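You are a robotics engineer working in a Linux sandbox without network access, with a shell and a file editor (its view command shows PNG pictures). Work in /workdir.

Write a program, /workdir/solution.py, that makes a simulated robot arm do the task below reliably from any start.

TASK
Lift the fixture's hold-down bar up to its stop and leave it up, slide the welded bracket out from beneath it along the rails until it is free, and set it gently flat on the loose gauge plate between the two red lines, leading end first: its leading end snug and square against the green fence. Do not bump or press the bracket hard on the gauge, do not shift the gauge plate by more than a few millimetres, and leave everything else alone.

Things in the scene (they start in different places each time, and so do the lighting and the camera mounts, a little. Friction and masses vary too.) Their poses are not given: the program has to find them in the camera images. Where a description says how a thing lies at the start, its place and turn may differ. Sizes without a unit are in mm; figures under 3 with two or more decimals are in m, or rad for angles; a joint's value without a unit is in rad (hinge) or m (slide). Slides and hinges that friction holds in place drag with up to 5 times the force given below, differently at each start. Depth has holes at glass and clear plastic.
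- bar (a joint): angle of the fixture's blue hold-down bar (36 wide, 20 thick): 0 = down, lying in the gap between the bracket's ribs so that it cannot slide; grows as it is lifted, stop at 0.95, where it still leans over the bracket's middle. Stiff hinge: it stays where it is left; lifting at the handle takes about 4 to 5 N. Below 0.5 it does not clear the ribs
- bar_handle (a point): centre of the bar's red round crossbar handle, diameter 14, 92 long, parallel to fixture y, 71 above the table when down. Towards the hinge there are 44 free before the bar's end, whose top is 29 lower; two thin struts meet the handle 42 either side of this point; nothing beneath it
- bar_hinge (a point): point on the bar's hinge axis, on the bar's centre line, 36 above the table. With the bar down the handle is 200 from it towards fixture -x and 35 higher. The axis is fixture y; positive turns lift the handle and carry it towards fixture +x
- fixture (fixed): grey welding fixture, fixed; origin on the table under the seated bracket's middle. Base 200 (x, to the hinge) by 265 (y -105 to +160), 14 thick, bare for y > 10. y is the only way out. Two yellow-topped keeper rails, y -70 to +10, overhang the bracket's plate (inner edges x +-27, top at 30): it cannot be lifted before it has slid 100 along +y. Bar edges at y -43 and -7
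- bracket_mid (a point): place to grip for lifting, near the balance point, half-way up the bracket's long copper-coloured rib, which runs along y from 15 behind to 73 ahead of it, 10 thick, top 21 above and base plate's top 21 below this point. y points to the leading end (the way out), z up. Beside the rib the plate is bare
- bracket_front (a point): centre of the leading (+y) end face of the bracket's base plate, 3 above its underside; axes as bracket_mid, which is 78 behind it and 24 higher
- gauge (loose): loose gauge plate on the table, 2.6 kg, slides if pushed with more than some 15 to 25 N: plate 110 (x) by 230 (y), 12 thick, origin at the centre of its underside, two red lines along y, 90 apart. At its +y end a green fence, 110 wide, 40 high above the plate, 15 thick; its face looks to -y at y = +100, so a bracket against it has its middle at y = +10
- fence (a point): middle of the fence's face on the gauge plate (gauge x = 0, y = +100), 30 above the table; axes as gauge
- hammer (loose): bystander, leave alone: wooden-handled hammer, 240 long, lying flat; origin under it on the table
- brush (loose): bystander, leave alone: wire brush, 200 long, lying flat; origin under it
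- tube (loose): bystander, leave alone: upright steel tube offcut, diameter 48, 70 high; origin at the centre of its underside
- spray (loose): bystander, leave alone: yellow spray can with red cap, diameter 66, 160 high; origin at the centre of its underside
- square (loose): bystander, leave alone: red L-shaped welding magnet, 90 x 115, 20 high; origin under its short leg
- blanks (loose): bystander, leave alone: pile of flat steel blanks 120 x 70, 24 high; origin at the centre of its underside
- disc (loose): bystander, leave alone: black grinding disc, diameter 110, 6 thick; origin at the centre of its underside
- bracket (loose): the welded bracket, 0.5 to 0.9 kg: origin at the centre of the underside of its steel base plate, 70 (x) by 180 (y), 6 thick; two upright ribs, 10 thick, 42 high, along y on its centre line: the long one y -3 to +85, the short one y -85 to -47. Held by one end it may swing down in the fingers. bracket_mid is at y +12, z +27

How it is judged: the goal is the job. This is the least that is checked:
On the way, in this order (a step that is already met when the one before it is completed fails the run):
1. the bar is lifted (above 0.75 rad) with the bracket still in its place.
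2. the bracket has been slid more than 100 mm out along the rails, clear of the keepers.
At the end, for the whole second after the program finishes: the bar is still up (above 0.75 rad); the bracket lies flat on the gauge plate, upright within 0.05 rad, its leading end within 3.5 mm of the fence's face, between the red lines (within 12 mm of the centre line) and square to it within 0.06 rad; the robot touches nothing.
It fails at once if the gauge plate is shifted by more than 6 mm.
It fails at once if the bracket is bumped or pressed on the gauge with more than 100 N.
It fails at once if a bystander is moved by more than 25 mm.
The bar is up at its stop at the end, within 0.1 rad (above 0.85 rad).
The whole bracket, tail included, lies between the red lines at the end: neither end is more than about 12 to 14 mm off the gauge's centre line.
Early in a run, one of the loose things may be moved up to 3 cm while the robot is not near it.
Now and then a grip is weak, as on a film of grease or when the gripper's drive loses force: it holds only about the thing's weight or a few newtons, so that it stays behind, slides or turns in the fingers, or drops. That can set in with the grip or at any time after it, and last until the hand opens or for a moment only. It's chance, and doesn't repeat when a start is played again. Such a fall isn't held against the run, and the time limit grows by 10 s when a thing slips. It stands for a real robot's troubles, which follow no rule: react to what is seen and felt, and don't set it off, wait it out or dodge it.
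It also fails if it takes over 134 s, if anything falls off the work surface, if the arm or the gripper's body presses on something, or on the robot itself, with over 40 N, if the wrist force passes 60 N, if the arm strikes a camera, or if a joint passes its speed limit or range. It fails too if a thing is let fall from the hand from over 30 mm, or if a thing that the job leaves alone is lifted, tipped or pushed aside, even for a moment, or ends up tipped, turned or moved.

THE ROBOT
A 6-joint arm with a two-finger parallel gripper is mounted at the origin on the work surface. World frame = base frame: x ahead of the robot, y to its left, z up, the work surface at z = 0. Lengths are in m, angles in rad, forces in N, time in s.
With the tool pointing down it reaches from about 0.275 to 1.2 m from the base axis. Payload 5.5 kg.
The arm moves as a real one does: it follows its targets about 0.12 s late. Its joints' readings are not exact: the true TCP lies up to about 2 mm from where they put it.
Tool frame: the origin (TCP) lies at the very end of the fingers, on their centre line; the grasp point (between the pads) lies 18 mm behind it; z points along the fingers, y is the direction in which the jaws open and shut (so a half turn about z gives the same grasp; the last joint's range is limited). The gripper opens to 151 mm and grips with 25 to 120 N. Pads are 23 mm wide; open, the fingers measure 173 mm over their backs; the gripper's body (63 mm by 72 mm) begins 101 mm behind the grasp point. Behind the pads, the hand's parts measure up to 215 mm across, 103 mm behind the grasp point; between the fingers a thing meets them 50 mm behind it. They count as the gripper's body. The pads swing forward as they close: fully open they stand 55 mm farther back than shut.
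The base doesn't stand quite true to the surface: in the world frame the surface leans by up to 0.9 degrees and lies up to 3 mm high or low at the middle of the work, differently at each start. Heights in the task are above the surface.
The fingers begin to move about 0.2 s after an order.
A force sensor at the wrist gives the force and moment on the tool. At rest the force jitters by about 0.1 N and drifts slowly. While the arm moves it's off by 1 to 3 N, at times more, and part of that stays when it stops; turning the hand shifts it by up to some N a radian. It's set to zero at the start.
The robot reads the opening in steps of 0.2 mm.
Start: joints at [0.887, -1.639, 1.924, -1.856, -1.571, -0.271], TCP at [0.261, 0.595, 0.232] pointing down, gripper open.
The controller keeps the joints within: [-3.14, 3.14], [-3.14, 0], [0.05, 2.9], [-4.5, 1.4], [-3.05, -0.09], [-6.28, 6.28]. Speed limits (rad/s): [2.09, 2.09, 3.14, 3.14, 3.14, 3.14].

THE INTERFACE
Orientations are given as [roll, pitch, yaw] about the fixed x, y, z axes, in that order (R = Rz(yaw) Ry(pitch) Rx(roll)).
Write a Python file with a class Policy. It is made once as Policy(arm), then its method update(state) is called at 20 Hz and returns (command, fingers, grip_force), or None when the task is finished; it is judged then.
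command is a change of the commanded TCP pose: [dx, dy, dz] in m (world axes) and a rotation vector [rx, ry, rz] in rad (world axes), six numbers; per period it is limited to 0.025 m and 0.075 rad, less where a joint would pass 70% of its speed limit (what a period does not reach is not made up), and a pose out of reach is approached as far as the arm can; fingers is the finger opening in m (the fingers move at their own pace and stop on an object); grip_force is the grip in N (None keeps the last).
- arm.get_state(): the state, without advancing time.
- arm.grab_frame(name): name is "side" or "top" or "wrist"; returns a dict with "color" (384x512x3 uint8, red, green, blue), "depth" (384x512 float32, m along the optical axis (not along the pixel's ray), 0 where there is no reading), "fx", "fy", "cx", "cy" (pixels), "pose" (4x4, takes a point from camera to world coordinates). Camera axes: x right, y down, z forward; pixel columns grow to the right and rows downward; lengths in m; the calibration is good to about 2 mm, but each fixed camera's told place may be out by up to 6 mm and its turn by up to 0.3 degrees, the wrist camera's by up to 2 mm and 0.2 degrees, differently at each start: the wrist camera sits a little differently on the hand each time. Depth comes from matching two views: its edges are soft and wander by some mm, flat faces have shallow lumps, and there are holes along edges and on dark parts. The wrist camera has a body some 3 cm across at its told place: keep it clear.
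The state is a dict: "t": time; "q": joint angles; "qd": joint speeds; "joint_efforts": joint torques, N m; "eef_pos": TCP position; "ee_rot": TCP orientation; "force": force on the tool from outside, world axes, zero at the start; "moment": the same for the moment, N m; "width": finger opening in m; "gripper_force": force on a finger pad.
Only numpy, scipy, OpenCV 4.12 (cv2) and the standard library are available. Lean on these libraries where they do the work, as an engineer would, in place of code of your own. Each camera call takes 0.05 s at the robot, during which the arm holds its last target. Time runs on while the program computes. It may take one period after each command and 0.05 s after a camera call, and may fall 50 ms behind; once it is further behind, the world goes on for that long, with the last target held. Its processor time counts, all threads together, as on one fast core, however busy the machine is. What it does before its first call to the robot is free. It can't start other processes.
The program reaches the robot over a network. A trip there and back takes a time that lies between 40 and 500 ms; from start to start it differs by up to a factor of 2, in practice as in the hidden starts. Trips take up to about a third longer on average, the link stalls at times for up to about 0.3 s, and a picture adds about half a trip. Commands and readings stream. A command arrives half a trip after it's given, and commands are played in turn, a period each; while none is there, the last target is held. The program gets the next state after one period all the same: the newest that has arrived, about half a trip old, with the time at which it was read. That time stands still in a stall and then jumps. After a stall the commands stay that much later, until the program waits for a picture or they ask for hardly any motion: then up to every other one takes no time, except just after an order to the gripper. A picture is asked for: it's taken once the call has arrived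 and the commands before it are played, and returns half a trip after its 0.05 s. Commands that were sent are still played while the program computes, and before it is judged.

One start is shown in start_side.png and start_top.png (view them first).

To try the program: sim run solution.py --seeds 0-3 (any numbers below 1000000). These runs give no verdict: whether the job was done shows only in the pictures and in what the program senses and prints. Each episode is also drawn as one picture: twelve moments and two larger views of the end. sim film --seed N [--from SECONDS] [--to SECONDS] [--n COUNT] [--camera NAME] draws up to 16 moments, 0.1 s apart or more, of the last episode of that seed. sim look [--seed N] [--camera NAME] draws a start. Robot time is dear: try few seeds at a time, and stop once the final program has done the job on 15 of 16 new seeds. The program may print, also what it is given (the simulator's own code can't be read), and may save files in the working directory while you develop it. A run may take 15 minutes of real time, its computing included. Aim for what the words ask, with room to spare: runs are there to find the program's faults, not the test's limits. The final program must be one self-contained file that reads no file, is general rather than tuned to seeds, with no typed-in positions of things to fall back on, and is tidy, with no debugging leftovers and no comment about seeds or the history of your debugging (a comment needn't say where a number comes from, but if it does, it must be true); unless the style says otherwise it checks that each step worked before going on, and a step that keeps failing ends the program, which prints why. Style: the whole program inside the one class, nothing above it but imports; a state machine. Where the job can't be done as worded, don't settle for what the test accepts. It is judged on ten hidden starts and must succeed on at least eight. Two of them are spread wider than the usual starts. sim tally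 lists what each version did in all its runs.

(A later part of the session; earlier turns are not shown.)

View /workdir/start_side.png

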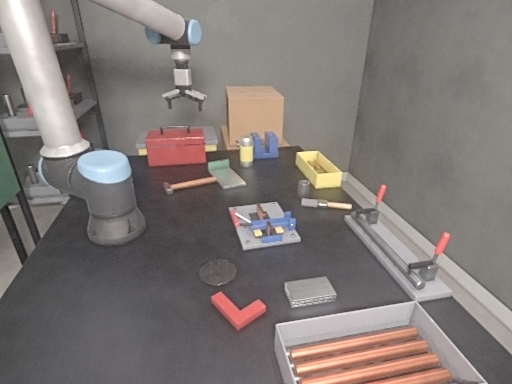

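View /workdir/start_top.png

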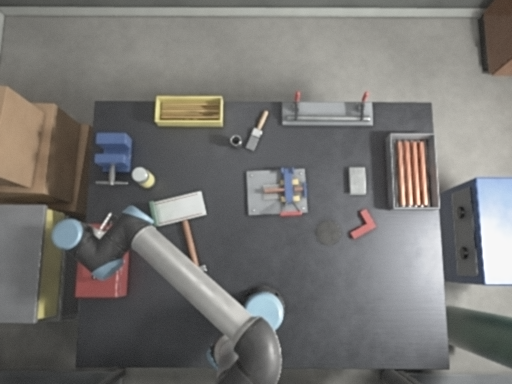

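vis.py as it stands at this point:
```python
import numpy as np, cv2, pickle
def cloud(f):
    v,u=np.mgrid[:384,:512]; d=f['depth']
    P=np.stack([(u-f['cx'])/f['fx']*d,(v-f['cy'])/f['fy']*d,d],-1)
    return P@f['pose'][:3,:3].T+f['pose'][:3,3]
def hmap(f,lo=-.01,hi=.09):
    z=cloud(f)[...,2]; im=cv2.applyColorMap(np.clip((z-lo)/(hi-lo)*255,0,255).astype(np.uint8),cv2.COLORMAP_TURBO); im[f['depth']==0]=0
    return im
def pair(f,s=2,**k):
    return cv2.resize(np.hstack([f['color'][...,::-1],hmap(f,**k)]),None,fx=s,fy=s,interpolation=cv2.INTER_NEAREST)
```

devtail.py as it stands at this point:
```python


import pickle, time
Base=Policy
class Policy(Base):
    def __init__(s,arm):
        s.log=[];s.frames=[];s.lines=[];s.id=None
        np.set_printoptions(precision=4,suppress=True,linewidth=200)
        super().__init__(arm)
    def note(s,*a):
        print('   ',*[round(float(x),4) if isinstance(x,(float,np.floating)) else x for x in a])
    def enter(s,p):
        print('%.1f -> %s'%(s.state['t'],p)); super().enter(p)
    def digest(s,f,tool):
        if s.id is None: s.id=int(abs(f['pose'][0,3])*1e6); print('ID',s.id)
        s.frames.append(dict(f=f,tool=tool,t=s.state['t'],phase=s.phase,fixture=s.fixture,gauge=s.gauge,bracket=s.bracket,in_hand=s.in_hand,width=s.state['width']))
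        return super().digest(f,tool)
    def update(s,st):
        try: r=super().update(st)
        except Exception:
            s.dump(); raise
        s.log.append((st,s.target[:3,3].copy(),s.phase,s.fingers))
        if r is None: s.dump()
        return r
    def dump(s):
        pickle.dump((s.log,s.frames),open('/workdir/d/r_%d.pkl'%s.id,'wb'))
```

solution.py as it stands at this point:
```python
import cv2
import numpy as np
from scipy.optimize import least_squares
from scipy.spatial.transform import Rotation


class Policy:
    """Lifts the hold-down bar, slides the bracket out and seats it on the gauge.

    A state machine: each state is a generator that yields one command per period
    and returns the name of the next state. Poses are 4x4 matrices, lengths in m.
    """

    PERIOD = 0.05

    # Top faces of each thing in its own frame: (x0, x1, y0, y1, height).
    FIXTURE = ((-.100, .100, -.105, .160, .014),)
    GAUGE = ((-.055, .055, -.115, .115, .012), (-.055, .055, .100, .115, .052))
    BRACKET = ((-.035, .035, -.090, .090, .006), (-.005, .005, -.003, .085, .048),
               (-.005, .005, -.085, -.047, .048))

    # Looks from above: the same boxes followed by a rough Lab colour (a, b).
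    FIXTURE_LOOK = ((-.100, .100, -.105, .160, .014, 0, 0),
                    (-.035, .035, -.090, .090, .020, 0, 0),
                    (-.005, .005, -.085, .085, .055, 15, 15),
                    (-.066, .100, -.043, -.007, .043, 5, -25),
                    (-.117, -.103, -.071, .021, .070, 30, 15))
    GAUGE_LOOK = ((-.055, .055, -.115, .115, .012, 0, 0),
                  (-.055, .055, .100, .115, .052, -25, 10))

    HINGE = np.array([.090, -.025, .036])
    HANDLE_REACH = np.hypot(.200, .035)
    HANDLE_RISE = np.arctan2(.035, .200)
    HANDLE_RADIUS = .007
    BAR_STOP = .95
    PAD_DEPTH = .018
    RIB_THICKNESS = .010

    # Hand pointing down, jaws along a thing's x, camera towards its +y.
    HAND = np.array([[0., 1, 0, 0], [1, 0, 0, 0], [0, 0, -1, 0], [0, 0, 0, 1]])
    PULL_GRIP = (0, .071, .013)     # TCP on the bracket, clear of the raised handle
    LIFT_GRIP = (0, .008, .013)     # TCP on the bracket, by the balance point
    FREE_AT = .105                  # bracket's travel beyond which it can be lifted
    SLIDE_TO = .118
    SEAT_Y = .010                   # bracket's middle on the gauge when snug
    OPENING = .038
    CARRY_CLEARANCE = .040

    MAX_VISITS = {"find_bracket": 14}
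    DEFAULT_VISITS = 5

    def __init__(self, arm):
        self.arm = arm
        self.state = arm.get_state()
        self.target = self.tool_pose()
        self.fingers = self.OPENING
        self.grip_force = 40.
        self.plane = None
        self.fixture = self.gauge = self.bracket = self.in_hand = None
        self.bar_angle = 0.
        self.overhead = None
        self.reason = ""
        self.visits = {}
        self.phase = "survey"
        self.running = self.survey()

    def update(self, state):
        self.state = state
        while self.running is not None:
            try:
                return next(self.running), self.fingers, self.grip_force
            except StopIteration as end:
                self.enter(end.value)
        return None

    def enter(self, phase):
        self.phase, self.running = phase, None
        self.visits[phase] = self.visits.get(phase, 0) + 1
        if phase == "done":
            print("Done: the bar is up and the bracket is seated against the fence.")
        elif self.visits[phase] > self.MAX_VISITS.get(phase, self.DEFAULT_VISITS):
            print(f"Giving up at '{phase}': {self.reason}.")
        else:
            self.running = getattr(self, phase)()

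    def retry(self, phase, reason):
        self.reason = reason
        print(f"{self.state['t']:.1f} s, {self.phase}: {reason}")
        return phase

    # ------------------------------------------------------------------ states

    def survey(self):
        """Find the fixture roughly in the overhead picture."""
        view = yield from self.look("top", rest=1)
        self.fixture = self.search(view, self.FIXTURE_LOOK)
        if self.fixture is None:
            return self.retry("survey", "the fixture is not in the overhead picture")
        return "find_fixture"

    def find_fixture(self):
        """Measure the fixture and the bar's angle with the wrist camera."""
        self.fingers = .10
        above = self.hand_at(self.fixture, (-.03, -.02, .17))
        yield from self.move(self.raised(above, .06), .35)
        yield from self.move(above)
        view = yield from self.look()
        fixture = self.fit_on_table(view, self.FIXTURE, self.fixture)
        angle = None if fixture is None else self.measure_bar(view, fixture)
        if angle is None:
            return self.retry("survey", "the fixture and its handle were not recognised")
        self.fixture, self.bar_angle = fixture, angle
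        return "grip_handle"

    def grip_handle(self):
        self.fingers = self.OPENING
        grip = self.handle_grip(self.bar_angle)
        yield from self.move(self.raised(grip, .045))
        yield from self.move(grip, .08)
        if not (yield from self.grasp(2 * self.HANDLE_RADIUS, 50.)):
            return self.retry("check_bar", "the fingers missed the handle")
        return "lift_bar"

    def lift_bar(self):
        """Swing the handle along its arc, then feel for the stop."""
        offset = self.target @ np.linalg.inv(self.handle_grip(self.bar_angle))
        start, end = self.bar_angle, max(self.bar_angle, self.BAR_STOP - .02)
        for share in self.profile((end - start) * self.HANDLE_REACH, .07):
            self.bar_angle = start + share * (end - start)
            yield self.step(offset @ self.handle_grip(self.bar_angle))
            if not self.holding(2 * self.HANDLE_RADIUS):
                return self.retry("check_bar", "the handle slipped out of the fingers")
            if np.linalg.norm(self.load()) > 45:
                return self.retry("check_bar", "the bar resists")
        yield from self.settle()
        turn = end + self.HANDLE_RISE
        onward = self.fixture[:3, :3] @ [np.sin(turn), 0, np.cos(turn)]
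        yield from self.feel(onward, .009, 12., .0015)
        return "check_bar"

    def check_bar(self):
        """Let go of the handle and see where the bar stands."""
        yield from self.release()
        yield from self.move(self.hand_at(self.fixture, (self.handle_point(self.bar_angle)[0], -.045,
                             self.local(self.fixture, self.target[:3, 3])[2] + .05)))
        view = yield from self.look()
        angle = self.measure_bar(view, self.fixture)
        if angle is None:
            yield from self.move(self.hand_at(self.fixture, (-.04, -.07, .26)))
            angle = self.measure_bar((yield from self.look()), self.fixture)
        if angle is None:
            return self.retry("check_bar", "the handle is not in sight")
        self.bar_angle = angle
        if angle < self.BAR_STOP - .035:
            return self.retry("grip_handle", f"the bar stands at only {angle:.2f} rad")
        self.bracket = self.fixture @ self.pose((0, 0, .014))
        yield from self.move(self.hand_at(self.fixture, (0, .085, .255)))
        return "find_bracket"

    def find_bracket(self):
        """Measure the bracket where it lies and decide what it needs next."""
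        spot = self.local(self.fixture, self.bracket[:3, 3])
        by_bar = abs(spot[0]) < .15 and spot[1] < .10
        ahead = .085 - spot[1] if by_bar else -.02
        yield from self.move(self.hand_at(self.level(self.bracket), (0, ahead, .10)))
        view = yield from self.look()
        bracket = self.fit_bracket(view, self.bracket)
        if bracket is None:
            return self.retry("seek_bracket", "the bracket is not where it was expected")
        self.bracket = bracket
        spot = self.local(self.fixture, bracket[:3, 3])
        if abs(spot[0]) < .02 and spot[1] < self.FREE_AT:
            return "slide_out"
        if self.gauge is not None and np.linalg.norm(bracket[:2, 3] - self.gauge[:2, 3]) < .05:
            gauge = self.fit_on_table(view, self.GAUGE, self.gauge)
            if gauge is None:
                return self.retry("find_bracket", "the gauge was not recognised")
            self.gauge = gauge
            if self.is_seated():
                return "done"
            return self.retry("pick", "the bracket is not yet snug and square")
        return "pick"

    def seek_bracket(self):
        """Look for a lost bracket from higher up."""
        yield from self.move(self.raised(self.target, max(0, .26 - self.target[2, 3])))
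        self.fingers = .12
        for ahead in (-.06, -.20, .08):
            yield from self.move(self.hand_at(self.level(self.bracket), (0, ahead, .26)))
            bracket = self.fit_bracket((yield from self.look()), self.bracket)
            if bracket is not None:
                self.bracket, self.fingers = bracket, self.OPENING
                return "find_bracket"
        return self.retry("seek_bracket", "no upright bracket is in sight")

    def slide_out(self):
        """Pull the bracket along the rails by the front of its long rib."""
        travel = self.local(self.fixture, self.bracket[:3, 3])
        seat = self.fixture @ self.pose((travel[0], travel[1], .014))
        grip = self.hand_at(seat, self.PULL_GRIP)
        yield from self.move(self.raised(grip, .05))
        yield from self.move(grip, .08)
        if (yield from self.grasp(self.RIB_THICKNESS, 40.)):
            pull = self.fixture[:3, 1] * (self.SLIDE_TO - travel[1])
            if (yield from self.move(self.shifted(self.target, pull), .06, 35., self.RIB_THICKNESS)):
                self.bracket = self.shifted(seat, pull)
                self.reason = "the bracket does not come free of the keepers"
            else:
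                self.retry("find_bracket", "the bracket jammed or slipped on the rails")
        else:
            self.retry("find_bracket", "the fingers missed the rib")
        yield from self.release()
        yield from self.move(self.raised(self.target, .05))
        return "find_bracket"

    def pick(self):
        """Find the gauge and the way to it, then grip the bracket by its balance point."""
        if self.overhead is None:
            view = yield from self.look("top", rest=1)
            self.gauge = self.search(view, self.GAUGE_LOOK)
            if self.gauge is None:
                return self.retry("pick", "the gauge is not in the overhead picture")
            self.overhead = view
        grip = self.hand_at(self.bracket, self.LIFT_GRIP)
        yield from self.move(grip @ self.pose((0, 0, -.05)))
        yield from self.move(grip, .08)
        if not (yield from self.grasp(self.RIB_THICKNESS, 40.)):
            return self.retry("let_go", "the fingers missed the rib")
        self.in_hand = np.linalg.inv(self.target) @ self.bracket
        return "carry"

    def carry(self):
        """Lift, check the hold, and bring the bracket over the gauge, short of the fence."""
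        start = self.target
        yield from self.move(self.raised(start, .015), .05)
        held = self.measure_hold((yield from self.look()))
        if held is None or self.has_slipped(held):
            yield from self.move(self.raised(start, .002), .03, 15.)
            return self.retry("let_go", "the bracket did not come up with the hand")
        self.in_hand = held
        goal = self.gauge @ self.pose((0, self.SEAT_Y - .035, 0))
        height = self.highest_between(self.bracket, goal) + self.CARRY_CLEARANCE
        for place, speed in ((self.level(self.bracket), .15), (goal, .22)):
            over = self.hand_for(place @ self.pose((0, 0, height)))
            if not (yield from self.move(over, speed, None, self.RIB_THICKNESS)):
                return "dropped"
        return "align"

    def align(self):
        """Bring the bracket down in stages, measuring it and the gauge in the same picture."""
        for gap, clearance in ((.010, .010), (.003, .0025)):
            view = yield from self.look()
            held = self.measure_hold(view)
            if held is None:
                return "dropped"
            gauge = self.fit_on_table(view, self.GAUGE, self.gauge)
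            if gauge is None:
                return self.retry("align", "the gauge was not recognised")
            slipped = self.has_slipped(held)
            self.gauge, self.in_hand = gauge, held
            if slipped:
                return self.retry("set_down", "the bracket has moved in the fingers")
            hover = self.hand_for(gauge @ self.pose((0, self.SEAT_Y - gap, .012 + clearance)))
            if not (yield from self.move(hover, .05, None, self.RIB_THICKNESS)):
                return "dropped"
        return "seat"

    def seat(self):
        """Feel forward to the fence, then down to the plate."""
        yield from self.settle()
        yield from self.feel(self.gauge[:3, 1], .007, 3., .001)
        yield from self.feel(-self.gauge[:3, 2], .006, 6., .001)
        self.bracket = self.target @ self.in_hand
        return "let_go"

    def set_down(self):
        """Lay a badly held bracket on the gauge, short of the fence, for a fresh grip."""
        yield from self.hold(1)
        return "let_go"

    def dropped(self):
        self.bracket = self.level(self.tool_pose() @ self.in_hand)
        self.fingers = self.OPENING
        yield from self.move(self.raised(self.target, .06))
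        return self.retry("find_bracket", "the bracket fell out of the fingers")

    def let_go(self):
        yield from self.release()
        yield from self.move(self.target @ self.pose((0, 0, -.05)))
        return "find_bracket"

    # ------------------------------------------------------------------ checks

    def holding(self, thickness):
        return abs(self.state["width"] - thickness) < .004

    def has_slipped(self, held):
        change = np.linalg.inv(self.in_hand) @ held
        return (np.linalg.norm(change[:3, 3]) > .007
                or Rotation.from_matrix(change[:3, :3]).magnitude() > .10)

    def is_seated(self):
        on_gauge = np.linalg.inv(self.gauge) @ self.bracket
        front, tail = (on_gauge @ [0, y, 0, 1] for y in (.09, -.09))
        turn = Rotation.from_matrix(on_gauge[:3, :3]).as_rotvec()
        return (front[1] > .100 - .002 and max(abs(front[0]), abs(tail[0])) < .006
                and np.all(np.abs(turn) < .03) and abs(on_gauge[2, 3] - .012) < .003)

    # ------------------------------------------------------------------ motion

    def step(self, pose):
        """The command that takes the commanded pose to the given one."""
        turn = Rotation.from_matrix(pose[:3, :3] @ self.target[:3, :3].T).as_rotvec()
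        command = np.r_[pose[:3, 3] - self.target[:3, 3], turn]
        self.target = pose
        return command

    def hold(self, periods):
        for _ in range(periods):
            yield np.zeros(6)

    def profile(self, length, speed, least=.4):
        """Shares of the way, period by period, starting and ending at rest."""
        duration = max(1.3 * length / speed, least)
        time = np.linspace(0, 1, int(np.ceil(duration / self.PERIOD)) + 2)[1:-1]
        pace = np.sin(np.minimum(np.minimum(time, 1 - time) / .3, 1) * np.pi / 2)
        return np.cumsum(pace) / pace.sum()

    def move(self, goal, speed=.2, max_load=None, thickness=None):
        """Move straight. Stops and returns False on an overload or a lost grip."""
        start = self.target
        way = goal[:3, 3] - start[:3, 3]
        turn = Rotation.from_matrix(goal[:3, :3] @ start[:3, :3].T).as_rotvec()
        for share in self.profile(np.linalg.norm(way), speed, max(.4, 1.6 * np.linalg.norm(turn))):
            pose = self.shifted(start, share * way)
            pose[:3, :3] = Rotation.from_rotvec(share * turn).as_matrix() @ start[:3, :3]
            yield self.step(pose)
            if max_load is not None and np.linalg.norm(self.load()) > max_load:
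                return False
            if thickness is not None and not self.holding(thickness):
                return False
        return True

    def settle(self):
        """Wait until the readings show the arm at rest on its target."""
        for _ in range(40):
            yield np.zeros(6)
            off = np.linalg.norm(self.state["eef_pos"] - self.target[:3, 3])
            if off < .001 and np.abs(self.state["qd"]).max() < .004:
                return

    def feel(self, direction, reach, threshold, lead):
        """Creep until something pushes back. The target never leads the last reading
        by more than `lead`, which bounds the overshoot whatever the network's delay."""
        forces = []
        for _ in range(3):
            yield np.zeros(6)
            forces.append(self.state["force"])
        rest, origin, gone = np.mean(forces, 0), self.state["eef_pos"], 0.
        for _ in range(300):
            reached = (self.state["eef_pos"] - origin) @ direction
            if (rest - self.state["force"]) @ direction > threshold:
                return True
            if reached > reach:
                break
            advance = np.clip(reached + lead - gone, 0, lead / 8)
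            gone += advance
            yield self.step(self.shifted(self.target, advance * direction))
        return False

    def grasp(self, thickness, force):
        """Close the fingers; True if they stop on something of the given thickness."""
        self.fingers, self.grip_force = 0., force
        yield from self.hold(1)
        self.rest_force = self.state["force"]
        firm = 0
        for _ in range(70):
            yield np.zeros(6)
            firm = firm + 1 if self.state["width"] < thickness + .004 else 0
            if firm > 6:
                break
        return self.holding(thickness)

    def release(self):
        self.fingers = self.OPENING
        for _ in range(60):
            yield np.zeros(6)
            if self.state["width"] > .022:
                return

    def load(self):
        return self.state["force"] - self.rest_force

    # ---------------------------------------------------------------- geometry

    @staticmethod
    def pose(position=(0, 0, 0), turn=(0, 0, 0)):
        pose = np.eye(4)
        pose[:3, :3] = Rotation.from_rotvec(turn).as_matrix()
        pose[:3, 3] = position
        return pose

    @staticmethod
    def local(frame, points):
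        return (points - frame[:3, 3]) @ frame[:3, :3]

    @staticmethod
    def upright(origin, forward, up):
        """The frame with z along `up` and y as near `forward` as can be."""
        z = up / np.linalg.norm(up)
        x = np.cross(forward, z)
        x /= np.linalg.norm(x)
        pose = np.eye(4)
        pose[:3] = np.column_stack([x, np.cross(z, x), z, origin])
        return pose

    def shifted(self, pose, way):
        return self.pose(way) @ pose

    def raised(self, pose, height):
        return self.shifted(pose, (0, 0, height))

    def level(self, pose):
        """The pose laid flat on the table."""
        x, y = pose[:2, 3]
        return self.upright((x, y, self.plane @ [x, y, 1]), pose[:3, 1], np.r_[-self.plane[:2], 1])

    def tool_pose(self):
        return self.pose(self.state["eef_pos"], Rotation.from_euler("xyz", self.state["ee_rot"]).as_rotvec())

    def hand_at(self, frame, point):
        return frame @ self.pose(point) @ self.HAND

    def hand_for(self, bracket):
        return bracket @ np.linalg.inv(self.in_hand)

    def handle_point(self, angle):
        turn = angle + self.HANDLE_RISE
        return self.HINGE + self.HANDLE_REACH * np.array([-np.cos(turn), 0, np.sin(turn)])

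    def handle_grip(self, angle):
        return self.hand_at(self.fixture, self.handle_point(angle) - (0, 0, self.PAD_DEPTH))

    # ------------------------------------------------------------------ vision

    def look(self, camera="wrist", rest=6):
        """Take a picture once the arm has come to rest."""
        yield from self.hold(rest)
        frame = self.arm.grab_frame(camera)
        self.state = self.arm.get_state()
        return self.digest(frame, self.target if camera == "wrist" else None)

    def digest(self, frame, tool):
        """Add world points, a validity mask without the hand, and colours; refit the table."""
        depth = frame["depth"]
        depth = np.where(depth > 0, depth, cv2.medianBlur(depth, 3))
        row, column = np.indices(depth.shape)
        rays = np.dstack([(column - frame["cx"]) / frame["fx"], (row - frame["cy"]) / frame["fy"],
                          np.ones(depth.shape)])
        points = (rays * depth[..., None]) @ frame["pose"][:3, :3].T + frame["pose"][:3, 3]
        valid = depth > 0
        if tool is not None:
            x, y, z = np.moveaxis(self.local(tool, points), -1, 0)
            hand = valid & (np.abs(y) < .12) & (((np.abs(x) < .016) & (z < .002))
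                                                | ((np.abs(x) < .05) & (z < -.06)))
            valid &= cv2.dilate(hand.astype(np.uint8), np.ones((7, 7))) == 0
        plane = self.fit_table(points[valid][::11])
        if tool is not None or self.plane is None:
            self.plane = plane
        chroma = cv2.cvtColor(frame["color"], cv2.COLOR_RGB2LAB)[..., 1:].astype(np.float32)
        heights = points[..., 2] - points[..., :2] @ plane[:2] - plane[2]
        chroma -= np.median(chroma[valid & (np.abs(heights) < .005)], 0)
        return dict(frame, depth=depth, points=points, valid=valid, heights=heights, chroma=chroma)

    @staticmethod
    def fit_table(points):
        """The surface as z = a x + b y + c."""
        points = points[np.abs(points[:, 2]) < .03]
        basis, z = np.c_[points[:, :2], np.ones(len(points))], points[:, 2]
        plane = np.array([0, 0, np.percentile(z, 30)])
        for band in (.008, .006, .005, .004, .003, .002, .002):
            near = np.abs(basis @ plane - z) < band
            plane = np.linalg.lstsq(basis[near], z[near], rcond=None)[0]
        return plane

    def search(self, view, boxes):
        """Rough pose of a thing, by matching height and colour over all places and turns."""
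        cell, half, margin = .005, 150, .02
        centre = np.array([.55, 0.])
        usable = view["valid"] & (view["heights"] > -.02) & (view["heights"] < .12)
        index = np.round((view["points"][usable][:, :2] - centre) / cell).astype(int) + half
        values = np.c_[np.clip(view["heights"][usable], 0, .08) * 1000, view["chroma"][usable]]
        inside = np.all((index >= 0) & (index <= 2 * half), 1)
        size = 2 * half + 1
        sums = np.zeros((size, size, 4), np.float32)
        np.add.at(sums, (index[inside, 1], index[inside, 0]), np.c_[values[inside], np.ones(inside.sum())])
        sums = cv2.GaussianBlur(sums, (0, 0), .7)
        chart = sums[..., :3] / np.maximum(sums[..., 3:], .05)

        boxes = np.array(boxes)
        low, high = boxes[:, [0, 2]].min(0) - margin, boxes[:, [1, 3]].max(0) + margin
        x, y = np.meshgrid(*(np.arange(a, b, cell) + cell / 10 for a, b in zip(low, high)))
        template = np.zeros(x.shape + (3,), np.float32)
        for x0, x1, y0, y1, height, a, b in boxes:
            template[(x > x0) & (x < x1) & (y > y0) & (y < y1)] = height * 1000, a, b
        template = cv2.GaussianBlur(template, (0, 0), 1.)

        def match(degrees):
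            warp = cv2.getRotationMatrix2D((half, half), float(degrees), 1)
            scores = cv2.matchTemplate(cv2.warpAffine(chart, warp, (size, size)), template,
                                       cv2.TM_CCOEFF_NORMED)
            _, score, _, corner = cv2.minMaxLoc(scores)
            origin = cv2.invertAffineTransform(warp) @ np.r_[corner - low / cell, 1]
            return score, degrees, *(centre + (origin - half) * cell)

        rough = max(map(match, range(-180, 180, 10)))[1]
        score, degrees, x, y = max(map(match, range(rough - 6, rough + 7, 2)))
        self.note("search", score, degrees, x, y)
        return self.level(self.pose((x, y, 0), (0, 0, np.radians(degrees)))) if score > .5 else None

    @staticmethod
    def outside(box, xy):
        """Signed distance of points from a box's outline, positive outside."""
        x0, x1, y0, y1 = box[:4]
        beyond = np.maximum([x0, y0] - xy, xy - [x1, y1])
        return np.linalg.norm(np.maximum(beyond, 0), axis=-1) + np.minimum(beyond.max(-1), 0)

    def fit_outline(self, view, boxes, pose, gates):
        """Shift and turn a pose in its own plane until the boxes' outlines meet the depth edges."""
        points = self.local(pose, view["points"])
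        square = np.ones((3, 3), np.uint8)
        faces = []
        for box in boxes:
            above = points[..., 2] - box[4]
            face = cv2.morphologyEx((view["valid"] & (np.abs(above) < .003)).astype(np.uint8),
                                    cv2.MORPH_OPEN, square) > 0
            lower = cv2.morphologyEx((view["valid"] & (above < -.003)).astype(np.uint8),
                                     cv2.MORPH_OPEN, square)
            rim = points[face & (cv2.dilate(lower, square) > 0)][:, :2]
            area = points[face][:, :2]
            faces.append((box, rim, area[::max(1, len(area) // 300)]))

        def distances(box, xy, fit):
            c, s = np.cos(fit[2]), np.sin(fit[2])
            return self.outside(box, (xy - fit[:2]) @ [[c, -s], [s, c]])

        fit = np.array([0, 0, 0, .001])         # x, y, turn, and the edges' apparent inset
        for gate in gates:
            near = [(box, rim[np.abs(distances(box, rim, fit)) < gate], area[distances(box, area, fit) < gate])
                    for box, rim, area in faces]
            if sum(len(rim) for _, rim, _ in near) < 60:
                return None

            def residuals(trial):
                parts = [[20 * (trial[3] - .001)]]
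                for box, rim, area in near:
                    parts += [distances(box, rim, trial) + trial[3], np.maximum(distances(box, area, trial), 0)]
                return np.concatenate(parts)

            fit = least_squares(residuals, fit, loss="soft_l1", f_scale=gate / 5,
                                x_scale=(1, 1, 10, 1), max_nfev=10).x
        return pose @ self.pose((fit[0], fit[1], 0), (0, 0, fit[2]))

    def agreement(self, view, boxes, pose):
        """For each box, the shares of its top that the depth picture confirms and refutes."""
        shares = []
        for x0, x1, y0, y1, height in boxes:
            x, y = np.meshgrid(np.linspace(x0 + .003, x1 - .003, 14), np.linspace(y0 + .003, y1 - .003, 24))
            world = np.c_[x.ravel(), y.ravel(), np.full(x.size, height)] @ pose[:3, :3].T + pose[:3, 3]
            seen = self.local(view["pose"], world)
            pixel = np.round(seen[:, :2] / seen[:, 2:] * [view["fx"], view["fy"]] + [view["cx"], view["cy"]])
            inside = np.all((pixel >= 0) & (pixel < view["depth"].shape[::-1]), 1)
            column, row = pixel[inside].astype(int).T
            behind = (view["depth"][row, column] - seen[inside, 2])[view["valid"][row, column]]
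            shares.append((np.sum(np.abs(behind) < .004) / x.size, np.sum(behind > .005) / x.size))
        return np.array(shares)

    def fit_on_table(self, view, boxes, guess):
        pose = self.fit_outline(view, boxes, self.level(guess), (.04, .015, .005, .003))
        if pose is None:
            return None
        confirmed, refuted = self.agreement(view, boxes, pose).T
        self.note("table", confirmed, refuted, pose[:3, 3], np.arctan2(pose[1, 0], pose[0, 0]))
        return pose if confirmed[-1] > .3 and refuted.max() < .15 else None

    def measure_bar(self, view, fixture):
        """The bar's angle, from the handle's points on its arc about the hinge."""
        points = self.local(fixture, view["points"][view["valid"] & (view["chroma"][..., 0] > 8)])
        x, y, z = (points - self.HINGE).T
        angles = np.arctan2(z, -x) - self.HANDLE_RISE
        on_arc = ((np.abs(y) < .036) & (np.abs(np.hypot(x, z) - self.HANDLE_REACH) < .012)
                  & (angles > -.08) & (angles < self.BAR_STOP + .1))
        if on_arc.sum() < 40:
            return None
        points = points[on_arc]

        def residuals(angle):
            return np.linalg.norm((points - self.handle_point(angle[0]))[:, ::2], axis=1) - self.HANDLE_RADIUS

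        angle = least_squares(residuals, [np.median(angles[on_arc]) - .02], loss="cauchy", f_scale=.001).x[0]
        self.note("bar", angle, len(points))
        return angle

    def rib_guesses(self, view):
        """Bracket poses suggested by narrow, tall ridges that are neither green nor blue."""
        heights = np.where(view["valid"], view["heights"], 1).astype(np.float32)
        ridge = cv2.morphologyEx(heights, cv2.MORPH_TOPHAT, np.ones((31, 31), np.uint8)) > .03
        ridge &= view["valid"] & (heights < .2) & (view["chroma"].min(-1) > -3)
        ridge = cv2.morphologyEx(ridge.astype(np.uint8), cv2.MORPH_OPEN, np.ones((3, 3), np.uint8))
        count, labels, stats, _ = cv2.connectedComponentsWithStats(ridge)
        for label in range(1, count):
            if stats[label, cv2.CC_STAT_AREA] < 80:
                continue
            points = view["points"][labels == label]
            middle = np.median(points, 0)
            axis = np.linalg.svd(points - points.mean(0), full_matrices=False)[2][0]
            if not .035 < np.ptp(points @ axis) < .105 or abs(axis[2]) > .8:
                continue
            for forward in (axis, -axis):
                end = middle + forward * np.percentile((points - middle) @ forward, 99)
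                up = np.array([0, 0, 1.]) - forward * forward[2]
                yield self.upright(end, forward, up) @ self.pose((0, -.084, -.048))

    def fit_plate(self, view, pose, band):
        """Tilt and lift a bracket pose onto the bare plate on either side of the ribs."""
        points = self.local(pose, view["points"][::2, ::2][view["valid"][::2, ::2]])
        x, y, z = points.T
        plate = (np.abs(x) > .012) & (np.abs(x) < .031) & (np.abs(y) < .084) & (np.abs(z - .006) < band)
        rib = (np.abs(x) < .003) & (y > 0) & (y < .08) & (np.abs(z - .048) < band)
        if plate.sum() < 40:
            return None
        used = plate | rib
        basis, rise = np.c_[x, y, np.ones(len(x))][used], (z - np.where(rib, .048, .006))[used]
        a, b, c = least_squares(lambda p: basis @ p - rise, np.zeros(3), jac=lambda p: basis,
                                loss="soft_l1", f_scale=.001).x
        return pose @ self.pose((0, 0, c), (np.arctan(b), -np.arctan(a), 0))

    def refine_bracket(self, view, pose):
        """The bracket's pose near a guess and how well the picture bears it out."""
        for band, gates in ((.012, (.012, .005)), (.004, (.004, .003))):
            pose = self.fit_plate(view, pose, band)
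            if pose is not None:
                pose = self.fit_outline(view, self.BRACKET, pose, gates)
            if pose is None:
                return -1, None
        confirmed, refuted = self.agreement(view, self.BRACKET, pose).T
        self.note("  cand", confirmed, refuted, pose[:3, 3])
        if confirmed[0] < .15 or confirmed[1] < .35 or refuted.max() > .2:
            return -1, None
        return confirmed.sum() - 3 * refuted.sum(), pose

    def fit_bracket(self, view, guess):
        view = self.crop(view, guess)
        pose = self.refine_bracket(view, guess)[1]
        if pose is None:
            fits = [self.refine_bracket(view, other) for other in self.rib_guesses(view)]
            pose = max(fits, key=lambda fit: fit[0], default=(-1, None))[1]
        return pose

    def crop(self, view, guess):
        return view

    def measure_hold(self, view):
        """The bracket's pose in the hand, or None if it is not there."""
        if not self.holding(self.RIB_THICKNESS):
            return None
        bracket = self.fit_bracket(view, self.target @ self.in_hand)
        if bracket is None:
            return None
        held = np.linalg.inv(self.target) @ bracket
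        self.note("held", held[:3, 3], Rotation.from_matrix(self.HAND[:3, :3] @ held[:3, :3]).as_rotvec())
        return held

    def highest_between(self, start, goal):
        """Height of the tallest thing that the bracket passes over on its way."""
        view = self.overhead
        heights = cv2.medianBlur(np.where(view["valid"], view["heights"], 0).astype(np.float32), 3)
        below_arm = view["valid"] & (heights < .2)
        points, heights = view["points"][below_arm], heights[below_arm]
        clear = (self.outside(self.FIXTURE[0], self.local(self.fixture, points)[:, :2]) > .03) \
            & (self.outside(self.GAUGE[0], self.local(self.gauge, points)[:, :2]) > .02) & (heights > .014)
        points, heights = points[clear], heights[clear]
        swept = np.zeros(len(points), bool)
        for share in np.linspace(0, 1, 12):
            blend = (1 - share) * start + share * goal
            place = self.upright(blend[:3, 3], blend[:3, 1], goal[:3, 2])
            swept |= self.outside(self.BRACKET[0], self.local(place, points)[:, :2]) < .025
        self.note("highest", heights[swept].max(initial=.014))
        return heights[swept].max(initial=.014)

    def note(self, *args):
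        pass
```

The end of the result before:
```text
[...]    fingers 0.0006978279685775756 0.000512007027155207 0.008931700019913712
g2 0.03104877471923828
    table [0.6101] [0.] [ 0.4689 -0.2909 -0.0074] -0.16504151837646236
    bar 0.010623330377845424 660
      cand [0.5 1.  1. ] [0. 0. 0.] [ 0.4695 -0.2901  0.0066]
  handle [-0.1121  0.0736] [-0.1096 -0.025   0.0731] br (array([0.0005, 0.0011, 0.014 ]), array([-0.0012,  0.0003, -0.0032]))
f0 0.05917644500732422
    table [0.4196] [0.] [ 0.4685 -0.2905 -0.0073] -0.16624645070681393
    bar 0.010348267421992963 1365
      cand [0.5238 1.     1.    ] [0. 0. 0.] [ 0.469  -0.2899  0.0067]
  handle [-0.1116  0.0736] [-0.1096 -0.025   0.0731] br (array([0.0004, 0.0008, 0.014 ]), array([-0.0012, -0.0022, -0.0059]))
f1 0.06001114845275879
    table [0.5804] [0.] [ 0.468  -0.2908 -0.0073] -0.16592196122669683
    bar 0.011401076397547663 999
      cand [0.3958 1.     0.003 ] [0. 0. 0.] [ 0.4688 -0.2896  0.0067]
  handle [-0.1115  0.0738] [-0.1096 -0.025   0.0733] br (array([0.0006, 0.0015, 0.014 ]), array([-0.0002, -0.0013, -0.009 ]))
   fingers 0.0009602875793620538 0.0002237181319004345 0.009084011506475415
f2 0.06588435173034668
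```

```bash
cd /workdir; python3 - <<'E'
s=open('solution.py').read()
s=s.replace('''        self.fingers = .10
        above = self.hand_at(self.fixture, (-.03, -.02, .17))
        yield from self.move(self.raised(above, .06), .35)
        yield from self.move(above)
''','''        yield from self.move(self.hand_at(self.fixture, (-.04, -.04, .21)), .35)
''')
s=s.replace('''        self.plane = None
''','''        self.plane = self.camera_error = None
''')
s=s.replace('''        if tool is not None:
            x, y, z = np.moveaxis''','''        if tool is not None:
            if self.camera_error is None:
                self.camera_error = self.off_centre(self.local(tool, points[valid]))
            correction = -self.camera_error * tool[:3, 1]
            points += correction
            frame = dict(frame, pose=self.shifted(frame["pose"], correction))
            x, y, z = np.moveaxis''')
s=s.replace('''    @staticmethod
    def fit_table(''','''    @staticmethod
    def off_centre(points):
        """How far to one side of the tool's axis the camera sees the pair of fingertips."""
        x, y, z = points.T
        y = y[(np.abs(x) < .016) & (np.abs(y) < .06) & (z < 0) & (z > -.035)]
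        if min(np.sum(y > 0), np.sum(y < 0)) < 30:
            return 0.
        return np.clip((np.percentile(y[y > 0], 20) + np.percentile(y[y < 0], 80)) / 2, -.003, .003)

    @staticmethod
    def fit_table(''')
s=s.replace('''        view = self.crop(view, guess)
''','').replace('''    def crop(self, view, guess):
        return view

''','').replace("HINGE = np.array([.090","HINGE = np.array([.0885")
open('solution.py','w').write(s)
E
cat > go.sh <<'E'
cat solution.py devtail.py > dev.py; sim run dev.py --seeds $1
E
cat > tr.py <<'E'
import pickle,sys,numpy as np
np.set_printoptions(precision=1,suppress=True,linewidth=200)
log,fr=pickle.load(open('d/r_%s.pkl'%sys.argv[1],'rb'))
a,b,k=float(sys.argv[2]),float(sys.argv[3]),int(sys.argv[4])
for st,tg,ph,fg in [l for l in log if a<=l[0]['t']<=b][::k]:
    print('%.2f'%st['t'],ph,st['eef_pos']*1000,(tg-st['eef_pos'])*1000,'F',st['force'],'M',st['moment']*10,'w %.1f/%.0f g %.0f'%(st['width']*1000,fg*1000,st['gripper_force']))
E
bash go.sh 0
```

```text
seed 0: stopped at 11.97 s: the force at the wrist passed 60 N (11.97 s, 0.77 s of it while the program computed)
  peaks (forces smoothed over 0.04 s; joint_speed as a share of its limit): {'wrist_N': 60.6, 'joint_speed': 0.41}
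  printed:
    ID 178053
        search 0.869 -10 0.5682 -0.2825
    0.6 -> find_fixture
        table [0.622] [0.] [ 0.5569 -0.284  -0.002 ] -0.1936
        bar 0.0243 598
    6.0 -> grip_handle
    9.1 -> lift_bar
seed 0 drawn, picture: /workdir/pics/film_9_0.png
1 run
```

```bash
cd /workdir; python3 - <<'E'
s=open('devtail.py').read()
s=s.replace("        return super().digest(f,tool)","        s.put(('f',s.frames[-1]))\n        return super().digest(f,tool)")
s=s[:s.index('    def update(s,st)')]+'''    def update(s,st):
        r=super().update(st)
        s.put(('s',(st,s.target[:3,3].copy(),s.phase,s.fingers)))
        return r
    def put(s,x):
        if s.id is None: return
        if not hasattr(s,'fh'): s.fh=open('/workdir/d/r_%d.pkl'%s.id,'wb')
        pickle.dump(x,s.fh); s.fh.flush()
'''
open('devtail.py','w').write(s)
open('vis.py','a').write('''
def load(i):
    log,fr=[],[];h=open('d/r_%s.pkl'%i,'rb')
    while True:
        try: k,x=pickle.load(h)
        except Exception: return log,fr
        (log if k=='s' else fr).append(x)
''')
s=open('tr.py').read().replace("log,fr=pickle.load(open('d/r_%s.pkl'%sys.argv[1],'rb'))","from vis import load\nlog,fr=load(sys.argv[1])")
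open('tr.py','w').write(s)
E
bash go.sh 0; python3 tr.py 178053 7 13 2
```

View /workdir/pics/film_9_0.png

```text
seed 0: stopped at 11.92 s: the force at the wrist passed 60 N (11.92 s, 0.74 s of it while the program computed)
  peaks (forces smoothed over 0.04 s; joint_speed as a share of its limit): {'wrist_N': 60.32, 'joint_speed': 0.41}
  printed:
    ID 178053
        search 0.869 -10 0.5682 -0.2825
    0.6 -> find_fixture
        table [0.6161] [0.] [ 0.5571 -0.284  -0.0021] -0.1936
        bar 0.0244 589
    6.0 -> grip_handle
    9.1 -> lift_bar
seed 0 drawn, picture: /workdir/pics/film_10_0.png
1 run
7.01 grip_handle [ 506.9 -311.   187.7] [-62.8  23.2 -87.5] F [-0.5 -0.3  1.3] M [-0.3 -0.3  0. ] w 38.0/38 g 0
7.07 grip_handle [ 501.1 -308.8  179.8] [-57.1  21.1 -84.8] F [-1.6 -0.2  0.3] M [-0.3  1.3  0.1] w 38.0/38 g 0
7.21 grip_handle [ 488.6 -304.2  162.6] [-44.5  16.4 -74.6] F [-0.7  0.2  0.9] M [-0.3 -0.3  0. ] w 38.0/38 g 0
7.32 grip_handle [ 477.6 -300.1  147.4] [-33.5  12.4 -66.7] F [0.  0.7 0.2] M [-0.2  0.1  0. ] w 38.0/38 g 0
7.40 grip_handle [ 468.9 -296.9  135.4] [-24.8   9.2 -61.9] F [-0.9  0.6  1.4] M [-0.2  0.2  0. ] w 38.0/38 g 0
7.51 grip_handle [ 457.8 -292.8  120.2] [-13.7   5.1 -53.9] F [-1.4  0.6 -0.8] M [ 0.1  0.7 -0.1] w 38.0/38 g 0
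7.62 grip_handle [ 448.9 -289.4  108. ] [ -4.8   1.6 -48.2] F [-1.5  0.4 -1.5] M [0.4 1.4 0.1] w 38.0/38 g 0
7.72 grip_handle [ 445.  -287.9  102. ] [ -0.9   0.2 -45.7] F [-1.1  0.8 -0.4] M [ 0.4  1.2 -0. ] w 38.0/38 g 0
7.81 grip_handle [ 444.3 -287.8   98. ] [ -0.2   0.1 -41.6] F [-0.3  0.5  0.2] M [-0.2  0.3  0.1] w 38.0/0 g 0
7.86 grip_handle [ 444.2 -287.8   95.1] [ -0.2   0.1 -38.7] F [-0.2  0.2  1.1] M [-0.1  0.2  0. ] w 38.0/0 g 0
8.00 grip_handle [ 444.1 -287.8   85.4] [ -0.   0. -29.] F [-1.2 -0.1  0.1] M [-0.1  0.2  0.1] w 38.0/0 g 0
8.12 grip_handle [ 444.1 -287.8   77. ] [ -0.    0.  -20.6] F [-1.   0.5  0.4] M [-0.2 -0.   0. ] w 38.0/0 g 0
8.22 grip_handle [ 444.1 -287.8   69.8] [ -0.    0.  -13.4] F [-1.2  0.4  0.4] M [-0.1  0.   0. ] w 38.0/0 g 0
8.30 grip_handle [ 444.1 -287.7   64. ] [ 0.  -0.  -7.6] F [-0.1 -0.2 -0.2] M [-0.2  0.1  0. ] w 38.0/0 g 0
8.38 grip_handle [ 444.  -287.6   59.4] [ 0.1 -0.1 -3.1] F [-0.9 -0.1 -0.1] M [-0.2  0.1 -0. ] w 38.0/0 g 0
8.48 grip_handle [ 443.9 -287.6   56.9] [ 0.1 -0.2 -0.5] F [-0.7  0.  -0.1] M [-0.1  0.1  0.1] w 38.0/0 g 0
8.57 grip_handle [ 444.  -287.7   56.4] [ 0.1 -0.1 -0.1] F [-0.5 -0.1 -0.2] M [-0.2 -0.   0.1] w 35.4/0 g 0
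8.66 grip_handle [ 444.1 -287.7   56.4] [ 0. -0. -0.] F [-0.6 -0.  -0.2] M [-0.1  0.1  0. ] w 22.3/0 g 0
8.82 grip_handle [ 444.1 -287.7   56.4] [-0.  0. -0.] F [-1.1  0.8  1.2] M [ 2.3  1.3 -0.4] w 10.6/0 g 53
8.91 grip_handle [ 444.1 -287.7   56.4] [-0.  0. -0.] F [-0.9  0.7  1.5] M [ 2.3  1.3 -0.3] w 10.6/0 g 53
9.00 grip_handle [ 444.1 -287.7   56.4] [-0.  0. -0.] F [-0.9  0.8  1.3] M [ 2.3  1.3 -0.4] w 10.6/0 g 53
9.11 lift_bar [ 444.1 -287.7   56.4] [ 0.1 -0.   0.7] F [-0.9  0.7  1.5] M [ 2.3  1.1 -0.3] w 10.6/0 g 53
9.21 lift_bar [ 444.1 -287.7   56.4] [ 0.5 -0.1  2.4] F [-1.   0.6  1.4] M [ 2.4  1.2 -0.3] w 10.6/0 g 53
9.30 lift_bar [ 444.1 -287.7   56.4] [ 1.1 -0.2  5. ] F [-0.8  0.7  1.4] M [ 2.5  1.1 -0.3] w 10.6/0 g 53
9.41 lift_bar [ 444.1 -287.7   56.4] [ 1.9 -0.4  8.5] F [-0.9  0.9  1.5] M [ 2.4  1.1 -0.3] w 10.6/0 g 53
9.45 lift_bar [ 444.1 -287.7   56.4] [ 3.  -0.7 12.7] F [-0.8  0.8  1.3] M [ 2.5  1.  -0.3] w 10.6/0 g 53
9.62 lift_bar [ 444.1 -287.7   56.4] [ 4.3 -1.  17.6] F [-0.8  0.8  1.4] M [ 2.3  1.  -0.3] w 10.6/0 g 53
9.70 lift_bar [ 444.1 -287.7   56.4] [ 6.  -1.3 23. ] F [-0.6  0.4  0.5] M [ 1.2  0.  -0.4] w 10.6/0 g 53
9.79 lift_bar [ 444.1 -287.6   56.6] [ 8.  -1.9 28.6] F [ 1.4 -2.  -5.8] M [-8.9 -8.3 -0.4] w 10.6/0 g 52
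9.89 lift_bar [ 444.3 -287.6   57.7] [10.1 -2.3 33.6] F [ 0.9 -2.  -6.1] M [-7.8 -7.3 -0.3] w 10.6/0 g 52
10.02 lift_bar [ 444.8 -287.8   60.4] [12.1 -2.8 37.1] F [ 0.5 -1.8 -7. ] M [-8.6 -4.5 -0.4] w 10.6/0 g 52
10.12 lift_bar [ 445.5 -287.9   63.5] [14.2 -3.2 40. ] F [ 1.1 -2.5 -7.5] M [-9.7 -1.4 -0.2] w 10.6/0 g 52
10.20 lift_bar [ 446.2 -288.1   66.6] [16.5 -3.7 43. ] F [-0.6 -1.8 -7.3] M [-8.2  3.4 -0.3] w 10.6/0 g 52
10.27 lift_bar [ 446.7 -288.2   68.9] [19.1 -4.2 46.6] F [-0.9 -3.2 -8.7] M [-12.4   3.3  -0.2] w 10.6/0 g 52
10.41 lift_bar [ 448.5 -288.6   75.4] [20.7 -4.5 45.8] F [-2.3 -3.3 -8.9] M [-13.9   8.    0. ] w 10.6/0 g 51
10.49 lift_bar [ 449.9 -288.9   79.9] [22.8 -4.9 47. ] F [-1.5 -4.1 -8.5] M [-13.1  11.   -0.1] w 10.6/0 g 51
10.59 lift_bar [ 451.8 -289.3   85.7] [24.6 -5.3 46.8] F [-3.7 -3.2 -7.7] M [-12.3  18.1   0.1] w 10.6/0 g 51
10.71 lift_bar [ 454.4 -289.9   92.7] [25.9 -5.5 45.2] F [-5.6 -3.4 -6.3] M [-10.7  26.6   0.3] w 10.6/0 g 51
10.81 lift_bar [ 456.9 -290.4   98.7] [27.5 -5.8 44.4] F [-8.3 -3.5 -5.8] M [-10.   33.4   0.3] w 10.6/0 g 50
10.92 lift_bar [ 459.8 -291.   105.2] [28.8 -6.  43.1] F [-9.8 -2.6 -4.6] M [-7.7 44.1  0.5] w 10.6/0 g 50
11.02 lift_bar [ 462.6 -291.7  111.1] [30.4 -6.3 42.2] F [-12.8  -1.9  -2.6] M [-5.2 54.4  0.5] w 10.6/0 g 50
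11.11 lift_bar [ 465.4 -292.3  116.5] [32.1 -6.6 41.7] F [-15.9  -1.4  -1.3] M [-2.7 64.5  0.6] w 10.6/0 g 50
11.18 lift_bar [ 467.8 -292.8  120.8] [34.5 -7.1 42.1] F [-19.1   0.4   0.6] M [ 0.3 74.   0.7] w 10.6/0 g 51
11.30 lift_bar [ 471.7 -293.6  127.3] [35.4 -7.2 40. ] F [-22.9   0.7   4.7] M [ 5.6 89.5  0.7] w 10.6/0 g 51
11.40 lift_bar [ 475.3 -294.4  132.9] [36.9 -7.5 38.9] F [-26.2   2.3   7.8] M [ 11.4 104.7   0.8] w 10.6/0 g 51
11.52 lift_bar [ 479.6 -295.3  139.2] [37.7 -7.6 36.8] F [-31.3   4.5  12.2] M [ 19.1 123.    0.8] w 10.6/0 g 51
11.61 lift_bar [ 483.2 -296.1  144. ] [39.2 -7.9 35.8] F [-35.9   6.3  17.9] M [ 26.6 139.    0.8] w 10.6/0 g 52
```

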